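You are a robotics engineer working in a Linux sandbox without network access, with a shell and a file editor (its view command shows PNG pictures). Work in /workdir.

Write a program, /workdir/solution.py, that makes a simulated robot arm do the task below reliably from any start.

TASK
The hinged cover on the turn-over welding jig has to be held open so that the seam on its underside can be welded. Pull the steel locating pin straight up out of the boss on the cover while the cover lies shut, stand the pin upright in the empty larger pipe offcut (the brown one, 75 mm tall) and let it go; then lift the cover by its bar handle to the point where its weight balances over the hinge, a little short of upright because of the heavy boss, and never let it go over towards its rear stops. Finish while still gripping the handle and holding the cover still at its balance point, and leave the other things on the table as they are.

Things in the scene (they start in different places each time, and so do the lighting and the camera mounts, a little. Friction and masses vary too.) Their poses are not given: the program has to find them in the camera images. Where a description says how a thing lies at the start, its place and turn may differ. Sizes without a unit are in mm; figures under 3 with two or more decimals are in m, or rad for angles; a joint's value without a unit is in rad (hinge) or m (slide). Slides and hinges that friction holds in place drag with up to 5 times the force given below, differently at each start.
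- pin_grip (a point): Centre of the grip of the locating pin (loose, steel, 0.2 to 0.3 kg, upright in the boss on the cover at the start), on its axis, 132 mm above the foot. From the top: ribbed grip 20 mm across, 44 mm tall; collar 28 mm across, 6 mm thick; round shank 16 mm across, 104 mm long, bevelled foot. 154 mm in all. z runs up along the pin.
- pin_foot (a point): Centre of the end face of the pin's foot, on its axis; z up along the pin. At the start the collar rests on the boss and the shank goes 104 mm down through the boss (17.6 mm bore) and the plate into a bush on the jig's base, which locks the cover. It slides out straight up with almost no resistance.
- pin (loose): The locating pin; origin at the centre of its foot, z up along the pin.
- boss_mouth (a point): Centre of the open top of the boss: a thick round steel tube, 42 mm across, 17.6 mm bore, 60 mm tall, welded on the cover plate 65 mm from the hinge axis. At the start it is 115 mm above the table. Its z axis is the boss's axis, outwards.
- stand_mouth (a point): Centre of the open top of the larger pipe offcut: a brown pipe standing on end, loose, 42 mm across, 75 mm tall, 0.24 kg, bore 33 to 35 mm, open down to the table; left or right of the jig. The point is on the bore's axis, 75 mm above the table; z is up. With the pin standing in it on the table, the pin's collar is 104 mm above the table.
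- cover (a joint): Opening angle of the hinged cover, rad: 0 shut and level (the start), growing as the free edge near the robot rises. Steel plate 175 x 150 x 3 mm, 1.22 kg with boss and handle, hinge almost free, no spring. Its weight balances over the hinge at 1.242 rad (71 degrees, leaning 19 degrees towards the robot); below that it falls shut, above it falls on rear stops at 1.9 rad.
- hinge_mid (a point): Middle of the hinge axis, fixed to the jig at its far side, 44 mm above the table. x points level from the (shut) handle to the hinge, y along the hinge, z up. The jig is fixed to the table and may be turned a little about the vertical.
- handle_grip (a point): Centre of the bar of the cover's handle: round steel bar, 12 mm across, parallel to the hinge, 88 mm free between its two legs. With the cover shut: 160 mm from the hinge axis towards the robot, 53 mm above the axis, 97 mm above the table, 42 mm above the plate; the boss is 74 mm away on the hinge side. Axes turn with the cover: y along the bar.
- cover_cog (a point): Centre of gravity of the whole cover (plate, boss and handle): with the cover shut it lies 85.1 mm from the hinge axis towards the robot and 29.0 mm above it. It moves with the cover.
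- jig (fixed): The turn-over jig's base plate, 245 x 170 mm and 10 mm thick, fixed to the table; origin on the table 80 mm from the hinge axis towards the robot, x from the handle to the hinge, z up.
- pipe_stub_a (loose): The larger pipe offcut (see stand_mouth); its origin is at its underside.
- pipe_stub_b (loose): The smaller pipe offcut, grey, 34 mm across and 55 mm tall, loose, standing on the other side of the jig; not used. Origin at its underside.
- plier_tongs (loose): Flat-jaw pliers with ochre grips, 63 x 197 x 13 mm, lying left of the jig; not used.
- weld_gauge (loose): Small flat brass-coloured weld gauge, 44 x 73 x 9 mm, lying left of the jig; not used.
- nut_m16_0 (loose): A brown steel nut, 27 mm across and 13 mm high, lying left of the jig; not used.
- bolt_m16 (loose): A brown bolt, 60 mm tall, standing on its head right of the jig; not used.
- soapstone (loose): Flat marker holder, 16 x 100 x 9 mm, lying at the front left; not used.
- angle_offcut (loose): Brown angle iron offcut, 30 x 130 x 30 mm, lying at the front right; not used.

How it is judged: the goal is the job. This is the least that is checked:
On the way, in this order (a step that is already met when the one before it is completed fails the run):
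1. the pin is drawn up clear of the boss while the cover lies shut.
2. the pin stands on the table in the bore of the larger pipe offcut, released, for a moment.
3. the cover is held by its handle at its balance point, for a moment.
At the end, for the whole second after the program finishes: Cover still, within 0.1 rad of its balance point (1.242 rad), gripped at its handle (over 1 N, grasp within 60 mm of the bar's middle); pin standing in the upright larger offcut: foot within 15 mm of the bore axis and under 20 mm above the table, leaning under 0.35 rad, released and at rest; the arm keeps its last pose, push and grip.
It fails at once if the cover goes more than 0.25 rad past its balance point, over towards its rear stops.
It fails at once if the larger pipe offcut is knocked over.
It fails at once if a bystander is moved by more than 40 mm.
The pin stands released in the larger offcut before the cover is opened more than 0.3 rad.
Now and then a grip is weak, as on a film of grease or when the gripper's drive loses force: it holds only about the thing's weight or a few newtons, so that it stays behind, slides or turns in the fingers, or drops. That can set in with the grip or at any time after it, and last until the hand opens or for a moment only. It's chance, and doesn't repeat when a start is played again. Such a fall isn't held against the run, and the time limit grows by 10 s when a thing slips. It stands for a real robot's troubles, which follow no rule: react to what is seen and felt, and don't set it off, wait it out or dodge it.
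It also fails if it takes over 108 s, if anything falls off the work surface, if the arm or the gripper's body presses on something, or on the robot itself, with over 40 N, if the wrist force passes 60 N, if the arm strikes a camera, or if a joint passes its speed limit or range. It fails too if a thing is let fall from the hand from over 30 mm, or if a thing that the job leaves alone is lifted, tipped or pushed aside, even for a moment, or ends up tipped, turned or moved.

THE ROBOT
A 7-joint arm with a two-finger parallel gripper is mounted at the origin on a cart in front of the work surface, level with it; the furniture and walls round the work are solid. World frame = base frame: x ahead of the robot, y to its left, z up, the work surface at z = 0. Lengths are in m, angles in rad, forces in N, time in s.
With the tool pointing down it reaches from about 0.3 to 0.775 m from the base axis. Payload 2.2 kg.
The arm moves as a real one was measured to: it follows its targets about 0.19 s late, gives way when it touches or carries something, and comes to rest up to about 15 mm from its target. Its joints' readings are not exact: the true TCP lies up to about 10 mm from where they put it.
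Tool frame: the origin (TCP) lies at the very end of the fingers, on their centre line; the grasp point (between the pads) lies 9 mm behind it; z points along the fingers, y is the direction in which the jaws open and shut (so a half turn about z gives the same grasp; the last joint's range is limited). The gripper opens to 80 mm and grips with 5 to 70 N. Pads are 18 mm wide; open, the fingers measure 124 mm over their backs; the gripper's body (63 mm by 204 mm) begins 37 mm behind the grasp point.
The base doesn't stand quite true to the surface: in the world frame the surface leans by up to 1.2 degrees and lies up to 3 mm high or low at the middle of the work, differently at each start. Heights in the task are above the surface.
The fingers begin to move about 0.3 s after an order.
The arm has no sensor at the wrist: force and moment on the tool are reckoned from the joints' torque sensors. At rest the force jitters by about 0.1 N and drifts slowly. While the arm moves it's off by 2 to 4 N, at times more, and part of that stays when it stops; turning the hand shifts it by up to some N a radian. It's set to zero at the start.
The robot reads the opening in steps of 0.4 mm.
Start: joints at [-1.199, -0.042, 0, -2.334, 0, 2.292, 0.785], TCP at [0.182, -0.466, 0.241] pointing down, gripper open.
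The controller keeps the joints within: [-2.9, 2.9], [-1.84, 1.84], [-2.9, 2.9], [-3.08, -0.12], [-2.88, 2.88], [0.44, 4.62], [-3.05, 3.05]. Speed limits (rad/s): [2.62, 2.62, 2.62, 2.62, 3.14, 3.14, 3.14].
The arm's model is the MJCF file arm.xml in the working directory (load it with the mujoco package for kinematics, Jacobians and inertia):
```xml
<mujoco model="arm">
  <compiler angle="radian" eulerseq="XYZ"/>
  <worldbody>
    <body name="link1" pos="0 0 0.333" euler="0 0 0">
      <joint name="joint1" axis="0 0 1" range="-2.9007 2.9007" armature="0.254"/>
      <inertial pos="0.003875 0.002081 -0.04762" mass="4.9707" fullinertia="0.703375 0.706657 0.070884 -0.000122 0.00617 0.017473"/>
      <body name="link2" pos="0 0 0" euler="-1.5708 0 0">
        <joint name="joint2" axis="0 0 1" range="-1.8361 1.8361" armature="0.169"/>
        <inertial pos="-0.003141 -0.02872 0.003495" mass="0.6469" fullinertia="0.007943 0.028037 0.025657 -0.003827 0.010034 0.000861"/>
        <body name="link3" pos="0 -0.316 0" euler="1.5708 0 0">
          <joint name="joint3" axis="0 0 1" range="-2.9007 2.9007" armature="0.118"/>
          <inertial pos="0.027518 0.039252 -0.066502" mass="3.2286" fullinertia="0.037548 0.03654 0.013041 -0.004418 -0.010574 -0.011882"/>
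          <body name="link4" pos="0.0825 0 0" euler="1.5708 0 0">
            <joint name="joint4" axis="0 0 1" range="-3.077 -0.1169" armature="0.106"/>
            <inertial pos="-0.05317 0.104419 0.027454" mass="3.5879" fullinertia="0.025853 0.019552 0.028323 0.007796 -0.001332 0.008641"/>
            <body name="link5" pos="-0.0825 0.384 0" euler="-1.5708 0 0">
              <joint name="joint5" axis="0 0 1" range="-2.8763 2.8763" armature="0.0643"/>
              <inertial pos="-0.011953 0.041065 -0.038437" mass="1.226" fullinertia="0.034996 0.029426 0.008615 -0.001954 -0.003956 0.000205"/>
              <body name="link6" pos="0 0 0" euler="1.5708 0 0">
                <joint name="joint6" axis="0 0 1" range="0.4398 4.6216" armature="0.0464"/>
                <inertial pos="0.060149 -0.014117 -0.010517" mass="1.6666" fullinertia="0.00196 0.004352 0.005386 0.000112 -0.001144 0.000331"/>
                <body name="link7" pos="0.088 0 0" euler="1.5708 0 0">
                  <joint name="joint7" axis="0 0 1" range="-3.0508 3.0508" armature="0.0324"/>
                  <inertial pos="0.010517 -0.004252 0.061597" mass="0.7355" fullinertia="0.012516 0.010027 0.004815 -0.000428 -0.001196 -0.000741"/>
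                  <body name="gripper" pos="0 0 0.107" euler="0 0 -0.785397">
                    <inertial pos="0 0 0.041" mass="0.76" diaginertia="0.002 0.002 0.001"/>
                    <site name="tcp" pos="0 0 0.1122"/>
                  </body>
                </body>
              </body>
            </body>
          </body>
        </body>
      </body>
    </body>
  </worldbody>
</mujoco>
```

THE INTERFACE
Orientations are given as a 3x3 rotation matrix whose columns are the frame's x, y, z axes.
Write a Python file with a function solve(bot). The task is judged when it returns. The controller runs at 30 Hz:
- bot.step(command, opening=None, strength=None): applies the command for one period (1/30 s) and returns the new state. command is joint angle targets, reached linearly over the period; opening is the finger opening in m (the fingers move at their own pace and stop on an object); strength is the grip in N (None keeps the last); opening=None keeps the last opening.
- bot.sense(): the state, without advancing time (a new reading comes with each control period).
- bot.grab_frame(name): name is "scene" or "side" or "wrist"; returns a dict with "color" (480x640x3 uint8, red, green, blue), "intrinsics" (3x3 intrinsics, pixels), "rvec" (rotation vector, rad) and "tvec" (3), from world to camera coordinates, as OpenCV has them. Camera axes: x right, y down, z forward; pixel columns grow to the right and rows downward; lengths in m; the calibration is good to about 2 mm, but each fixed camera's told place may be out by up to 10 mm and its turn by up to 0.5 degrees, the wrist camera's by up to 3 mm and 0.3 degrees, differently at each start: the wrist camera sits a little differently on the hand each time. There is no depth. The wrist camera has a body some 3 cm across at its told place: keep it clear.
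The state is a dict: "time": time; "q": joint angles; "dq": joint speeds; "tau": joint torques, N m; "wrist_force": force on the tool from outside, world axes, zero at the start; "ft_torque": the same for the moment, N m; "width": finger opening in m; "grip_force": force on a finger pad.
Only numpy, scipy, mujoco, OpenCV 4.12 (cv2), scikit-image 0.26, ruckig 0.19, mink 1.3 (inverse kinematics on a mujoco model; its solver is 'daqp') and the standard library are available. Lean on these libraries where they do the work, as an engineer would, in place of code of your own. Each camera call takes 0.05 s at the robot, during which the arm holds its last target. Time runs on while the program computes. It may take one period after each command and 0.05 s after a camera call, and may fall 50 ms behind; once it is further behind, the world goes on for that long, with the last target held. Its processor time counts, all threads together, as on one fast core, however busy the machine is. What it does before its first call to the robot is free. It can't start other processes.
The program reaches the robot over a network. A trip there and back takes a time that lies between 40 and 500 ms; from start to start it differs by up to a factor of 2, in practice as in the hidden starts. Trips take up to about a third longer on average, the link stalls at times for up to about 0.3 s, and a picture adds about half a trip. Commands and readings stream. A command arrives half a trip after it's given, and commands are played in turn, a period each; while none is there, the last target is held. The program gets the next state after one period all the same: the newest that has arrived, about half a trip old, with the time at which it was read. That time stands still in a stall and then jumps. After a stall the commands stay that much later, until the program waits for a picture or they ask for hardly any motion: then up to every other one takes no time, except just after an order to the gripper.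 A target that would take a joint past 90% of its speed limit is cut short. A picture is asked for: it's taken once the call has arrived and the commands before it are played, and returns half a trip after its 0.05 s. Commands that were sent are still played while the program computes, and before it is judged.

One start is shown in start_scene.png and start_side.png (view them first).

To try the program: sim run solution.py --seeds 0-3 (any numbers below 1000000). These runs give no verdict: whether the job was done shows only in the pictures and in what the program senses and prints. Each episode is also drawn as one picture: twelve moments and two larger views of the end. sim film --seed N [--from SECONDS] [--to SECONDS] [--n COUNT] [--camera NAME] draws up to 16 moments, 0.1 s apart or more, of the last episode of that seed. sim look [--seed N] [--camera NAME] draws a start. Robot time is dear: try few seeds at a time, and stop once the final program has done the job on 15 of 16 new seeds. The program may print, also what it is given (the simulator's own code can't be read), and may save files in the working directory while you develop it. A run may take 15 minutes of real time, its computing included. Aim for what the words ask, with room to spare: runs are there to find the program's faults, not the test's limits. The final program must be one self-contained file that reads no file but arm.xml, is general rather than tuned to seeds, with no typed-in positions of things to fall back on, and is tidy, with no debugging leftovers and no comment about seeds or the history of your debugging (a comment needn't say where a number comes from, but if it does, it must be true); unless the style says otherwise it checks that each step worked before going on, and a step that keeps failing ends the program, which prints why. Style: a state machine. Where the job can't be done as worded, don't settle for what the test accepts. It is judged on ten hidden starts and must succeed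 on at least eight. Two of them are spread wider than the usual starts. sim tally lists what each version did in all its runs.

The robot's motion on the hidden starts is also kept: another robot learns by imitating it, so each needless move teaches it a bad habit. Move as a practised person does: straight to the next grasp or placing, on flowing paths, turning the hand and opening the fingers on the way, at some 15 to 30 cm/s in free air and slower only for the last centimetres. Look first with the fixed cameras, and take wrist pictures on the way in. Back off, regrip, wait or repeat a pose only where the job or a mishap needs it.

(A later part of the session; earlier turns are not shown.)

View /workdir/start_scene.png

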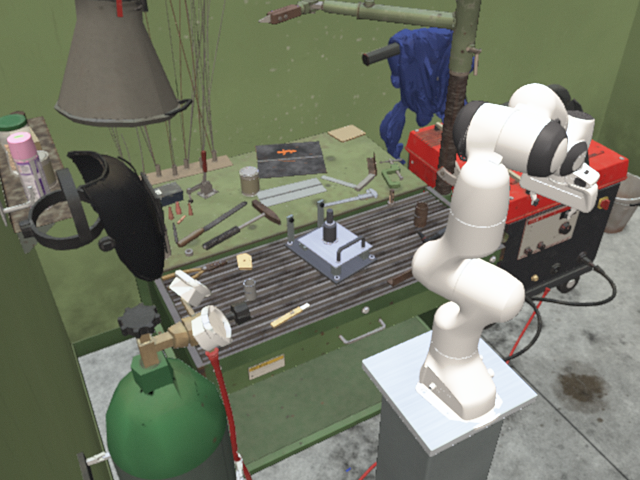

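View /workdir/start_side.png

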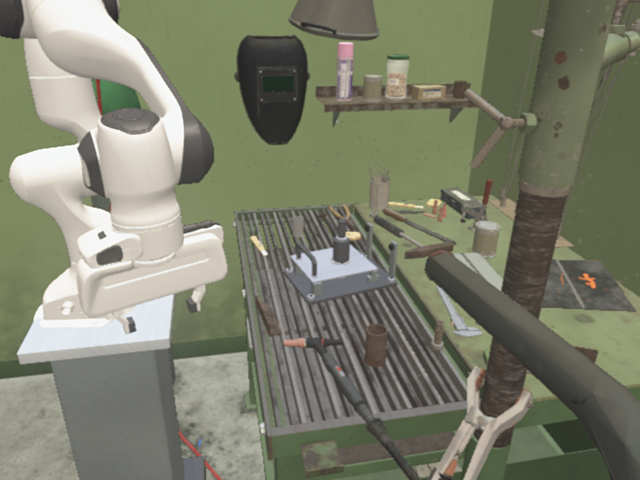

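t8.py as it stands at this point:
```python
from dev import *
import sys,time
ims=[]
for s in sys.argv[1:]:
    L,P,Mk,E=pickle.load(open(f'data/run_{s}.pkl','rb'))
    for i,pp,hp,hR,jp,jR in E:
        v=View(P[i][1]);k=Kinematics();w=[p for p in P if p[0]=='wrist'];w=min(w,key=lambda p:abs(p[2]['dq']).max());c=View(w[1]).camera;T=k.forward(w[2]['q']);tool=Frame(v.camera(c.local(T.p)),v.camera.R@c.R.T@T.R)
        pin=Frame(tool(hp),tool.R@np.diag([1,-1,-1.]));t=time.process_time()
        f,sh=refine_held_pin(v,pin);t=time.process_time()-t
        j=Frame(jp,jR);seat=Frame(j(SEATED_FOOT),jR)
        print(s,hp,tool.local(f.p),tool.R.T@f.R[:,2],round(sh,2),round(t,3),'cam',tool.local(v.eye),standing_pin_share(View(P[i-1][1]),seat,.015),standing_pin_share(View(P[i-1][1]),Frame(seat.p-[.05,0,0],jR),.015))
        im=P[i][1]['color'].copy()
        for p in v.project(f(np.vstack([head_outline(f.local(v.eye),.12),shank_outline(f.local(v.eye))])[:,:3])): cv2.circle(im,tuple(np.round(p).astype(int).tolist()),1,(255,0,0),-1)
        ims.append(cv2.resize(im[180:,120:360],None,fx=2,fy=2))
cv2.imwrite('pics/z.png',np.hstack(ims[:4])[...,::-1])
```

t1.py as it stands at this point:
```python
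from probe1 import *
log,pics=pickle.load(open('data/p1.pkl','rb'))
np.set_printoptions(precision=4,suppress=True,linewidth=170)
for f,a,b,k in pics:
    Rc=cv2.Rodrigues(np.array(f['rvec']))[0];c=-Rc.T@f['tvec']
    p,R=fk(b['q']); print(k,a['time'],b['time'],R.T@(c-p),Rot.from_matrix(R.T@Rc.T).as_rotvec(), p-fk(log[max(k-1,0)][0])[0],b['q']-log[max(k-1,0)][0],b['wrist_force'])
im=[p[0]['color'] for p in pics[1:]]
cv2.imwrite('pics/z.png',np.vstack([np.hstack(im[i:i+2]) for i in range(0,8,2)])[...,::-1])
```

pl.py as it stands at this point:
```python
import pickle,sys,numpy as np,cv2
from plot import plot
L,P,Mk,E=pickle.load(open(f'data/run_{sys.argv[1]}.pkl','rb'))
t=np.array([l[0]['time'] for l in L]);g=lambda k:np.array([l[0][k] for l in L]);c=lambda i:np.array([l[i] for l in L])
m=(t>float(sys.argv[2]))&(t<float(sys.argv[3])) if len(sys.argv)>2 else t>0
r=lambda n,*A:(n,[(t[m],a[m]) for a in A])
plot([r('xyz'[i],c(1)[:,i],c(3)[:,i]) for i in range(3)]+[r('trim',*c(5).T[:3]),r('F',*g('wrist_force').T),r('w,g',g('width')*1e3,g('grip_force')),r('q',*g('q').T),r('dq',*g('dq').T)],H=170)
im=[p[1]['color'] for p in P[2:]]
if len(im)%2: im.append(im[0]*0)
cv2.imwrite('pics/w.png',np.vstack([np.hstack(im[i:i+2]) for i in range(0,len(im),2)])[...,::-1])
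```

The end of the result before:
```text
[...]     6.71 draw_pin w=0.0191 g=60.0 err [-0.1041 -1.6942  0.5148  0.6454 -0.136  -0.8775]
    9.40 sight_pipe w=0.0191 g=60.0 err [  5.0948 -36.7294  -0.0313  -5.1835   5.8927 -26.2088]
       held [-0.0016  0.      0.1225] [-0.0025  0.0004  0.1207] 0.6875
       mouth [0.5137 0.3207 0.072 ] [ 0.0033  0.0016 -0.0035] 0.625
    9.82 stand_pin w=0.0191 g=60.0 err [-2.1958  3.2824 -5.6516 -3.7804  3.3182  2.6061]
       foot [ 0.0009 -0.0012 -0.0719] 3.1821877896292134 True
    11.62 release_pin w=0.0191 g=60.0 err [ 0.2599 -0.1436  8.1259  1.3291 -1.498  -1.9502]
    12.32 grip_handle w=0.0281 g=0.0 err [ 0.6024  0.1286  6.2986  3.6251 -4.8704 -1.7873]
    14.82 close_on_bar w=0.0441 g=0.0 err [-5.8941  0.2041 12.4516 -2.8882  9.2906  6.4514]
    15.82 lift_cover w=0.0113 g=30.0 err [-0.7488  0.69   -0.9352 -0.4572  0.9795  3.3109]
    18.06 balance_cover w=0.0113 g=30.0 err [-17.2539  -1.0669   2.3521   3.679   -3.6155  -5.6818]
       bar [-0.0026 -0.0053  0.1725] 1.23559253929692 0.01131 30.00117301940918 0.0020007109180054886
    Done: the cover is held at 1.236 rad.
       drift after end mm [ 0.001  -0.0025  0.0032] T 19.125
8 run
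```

```bash
cd /workdir; cat > t9.py <<'E'
from dev import *
import dev,sys
ims=[];f0=dev.fit_outline
def spy(v,im,o,g,s,r):
    f,sh=f0(v,im,o,g,s,r);c=v.color.clip(0,255).astype(np.uint8)
    for F,col in((g,(0,255,0)),(f,(255,0,0))):
        for p in v.project(F(o[:,:3])): cv2.circle(c,tuple(np.round(p).astype(int).tolist()),1,col,-1)
    ims.append(c);print(sh);return f,sh
dev.fit_outline=spy
mount=Frame([.0759,.024,-.092],Rotation.from_rotvec([-0.2811,-0.2806,1.5517]).as_matrix());tic=Frame(0*Z,np.eye(3)).within(mount)
for s in sys.argv[1:]:
    L,P,Mk,E=pickle.load(open(f'data/run_{s}.pkl','rb'))
    i,pp,hp,hR,jp,jR=E[0]
    j,_=find_jig([View(P[0][1]),View(P[1][1])]);refine_jig(View(P[3][1]),j)
    v=View(P[i][1]);refine_held_pin(v,v.camera@tic@Frame(hp,hR))
cv2.imwrite('pics/z.png',np.vstack([np.hstack(ims[i:i+2]) for i in range(0,len(ims),2)])[...,::-1])
E
python t9.py 9 6
cat > ends.py <<'E'
import pickle,sys,numpy as np,cv2
r=[]
for s in sys.argv[1:]:
    L,P,Mk,E=pickle.load(open(f'data/run_{s}.pkl','rb'))
    a=np.hstack([cv2.resize(P[-2][1]['color'],(400,300)),P[-1][1]['color'][130:430,220:480]]);cv2.putText(a,s,(5,20),0,.7,(255,255,0),2);r.append(a)
if len(r)%2:r.append(r[0]*0)
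cv2.imwrite('pics/w.png',np.vstack([np.hstack(r[i:i+2]) for i in range(0,len(r),2)])[...,::-1])
E
python ends.py 4 5 6 7 8 9 10 11
```

View /workdir/pics/z.png

View /workdir/pics/w.png

```text
0.48214285714285715
0.5
0.5773809523809523
0.59375
```

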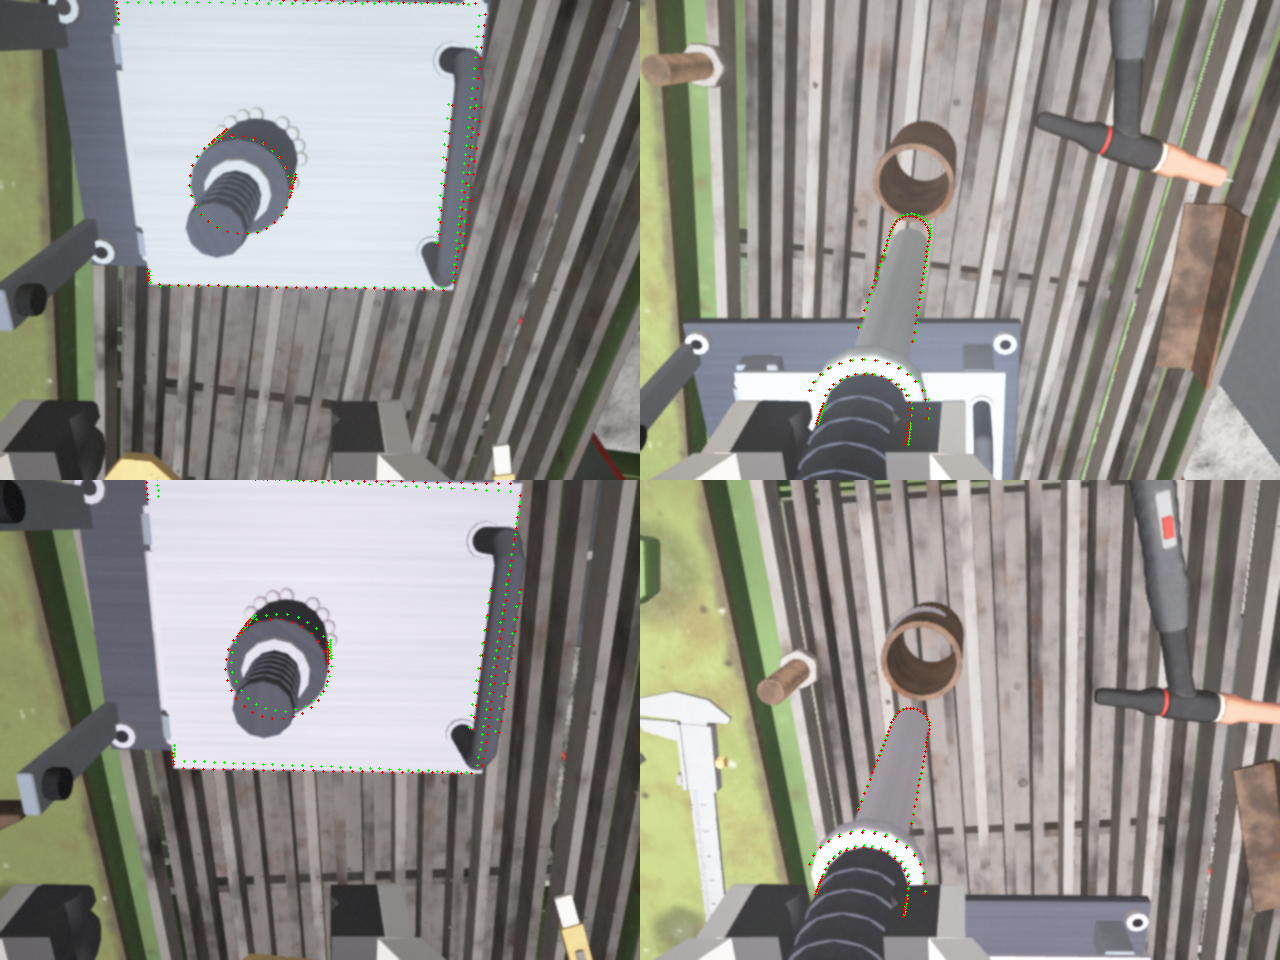

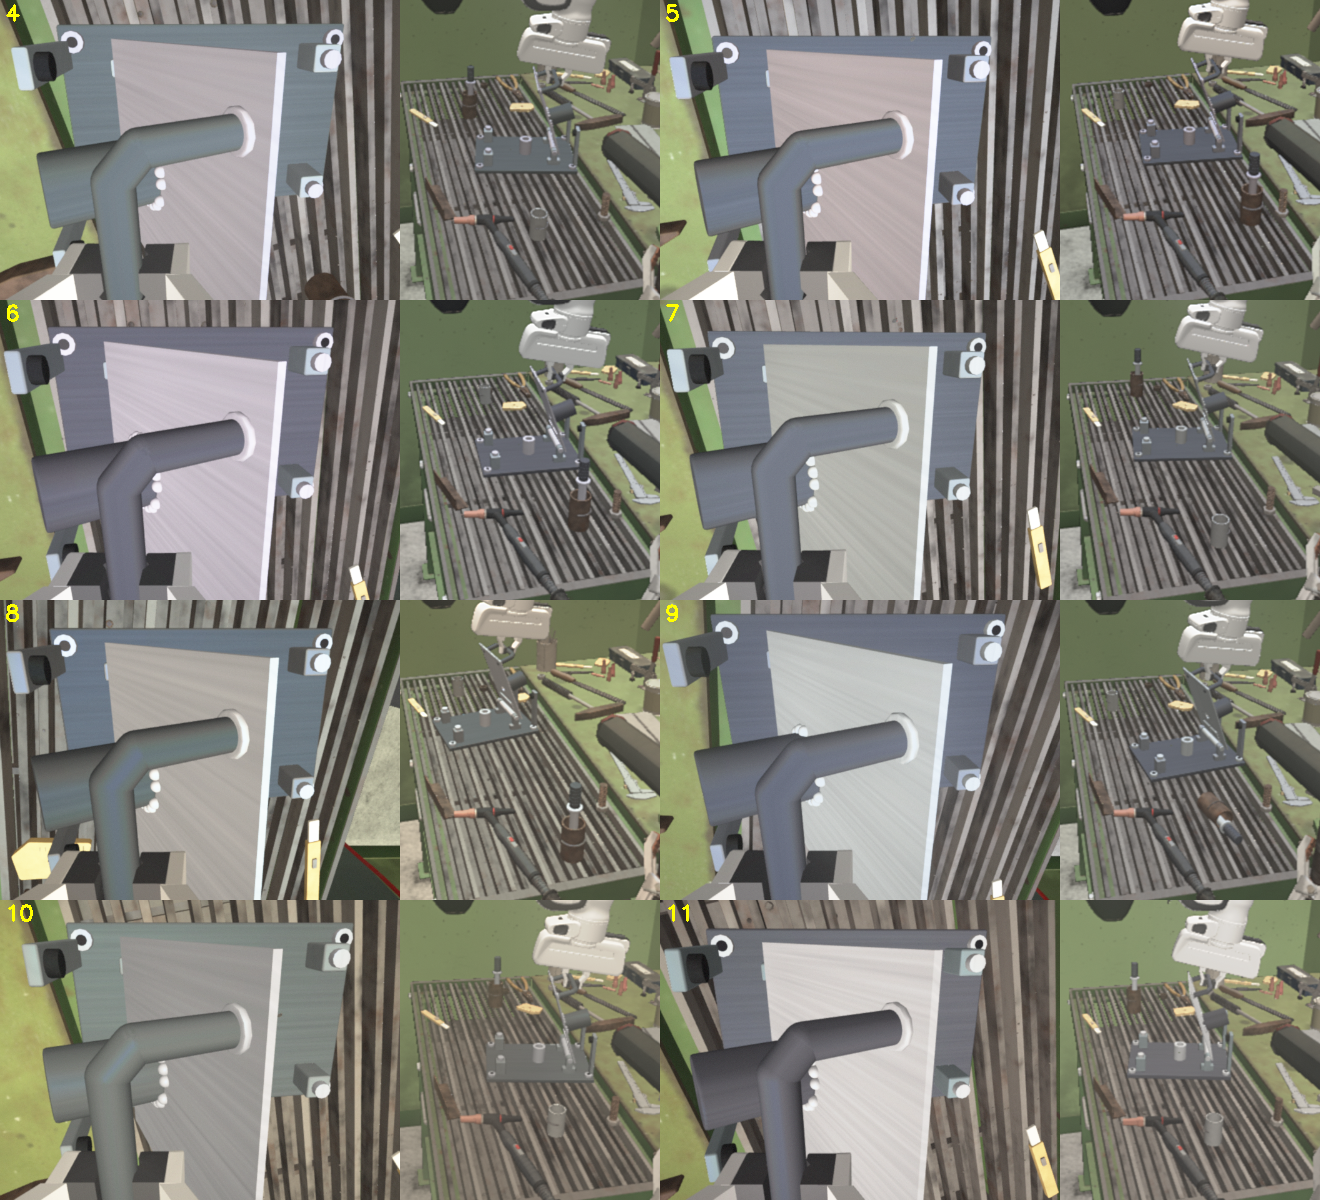

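```bash
cd /workdir; sim film --seed 9 --from 10.2 --to 13.2 --n 16 --camera side; python pl.py 9 9 14; sim tally | tail -3; ls -t pics | head -4
```

View /workdir/pics/z.png

```text
picture: /workdir/pics/part_0_9.png
version 5, dev.py: 4 runs, on seeds 0-3; peak wrist force 15 N, highest fall 0 mm, largest shift of a thing to be left alone 0 mm
version 6, dev.py: 8 runs, on seeds 4-11; peak wrist force 16 N, highest fall 12 mm, largest shift of a thing to be left alone 0 mm
The program as it stands hasn't run.
w.png
z.png
part_0_9.png
film_26_11.png
```

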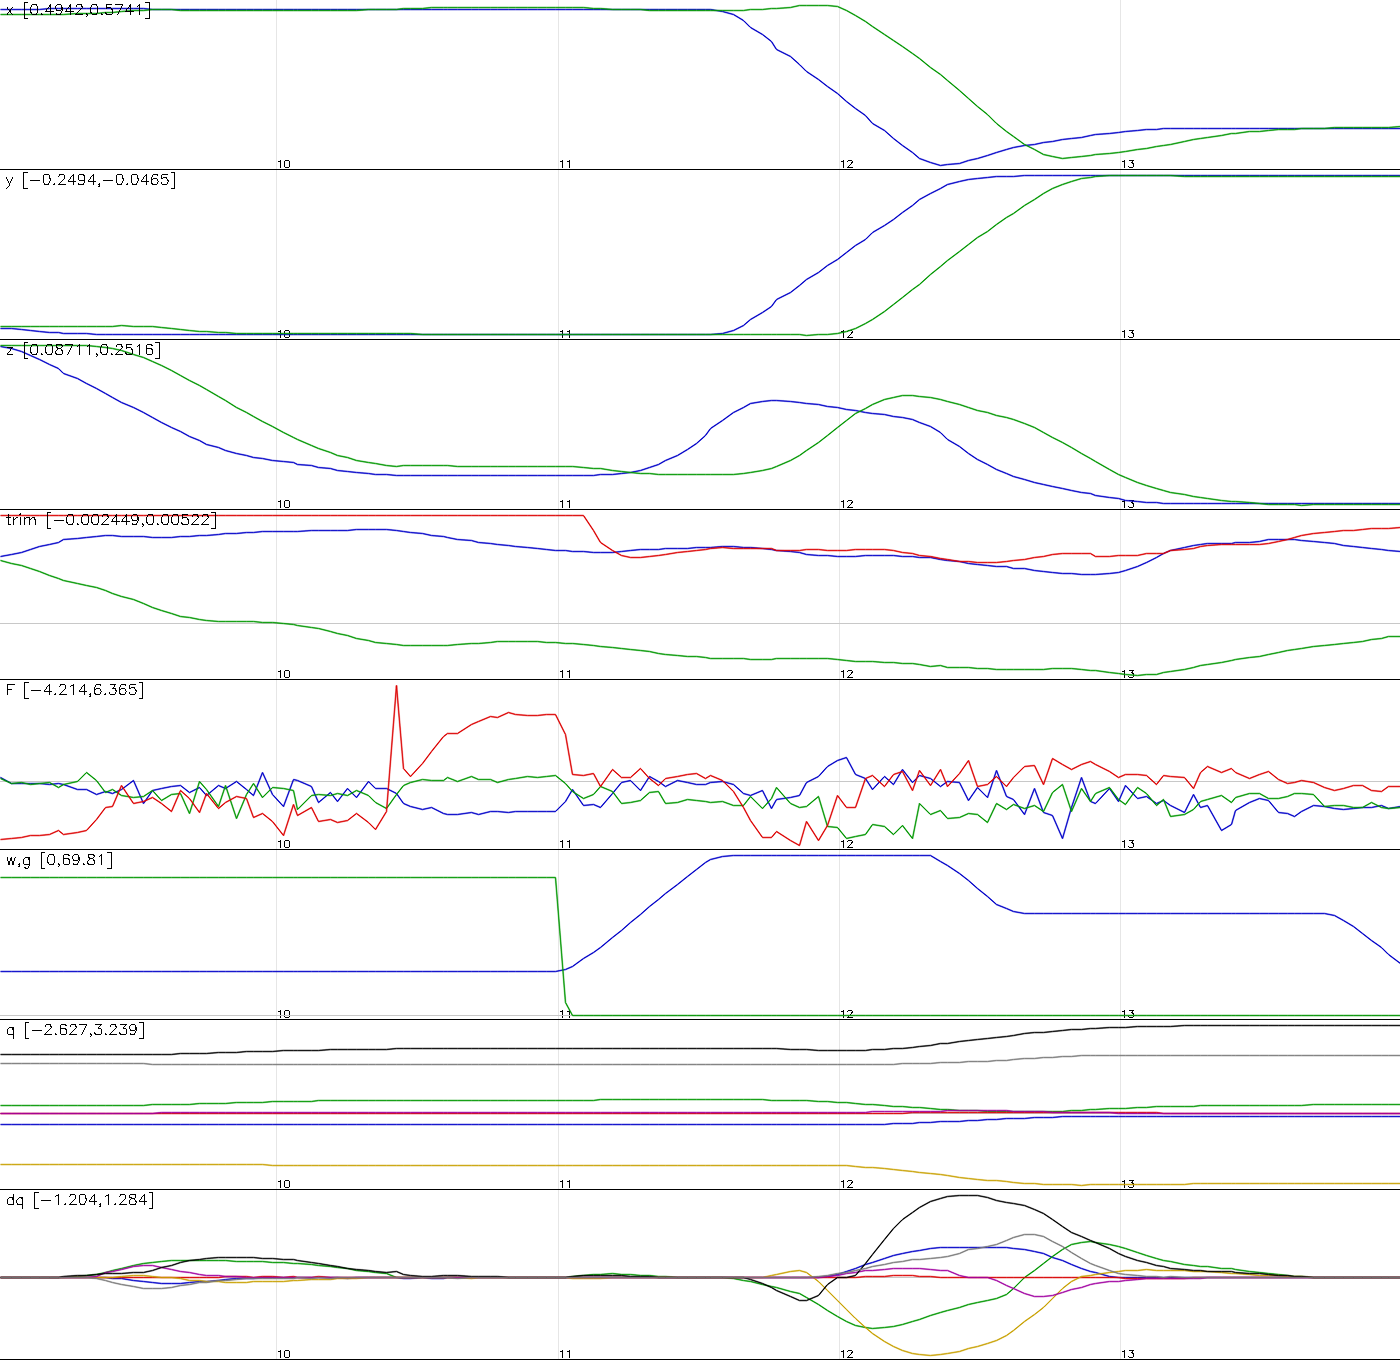

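View /workdir/pics/part_0_9.png

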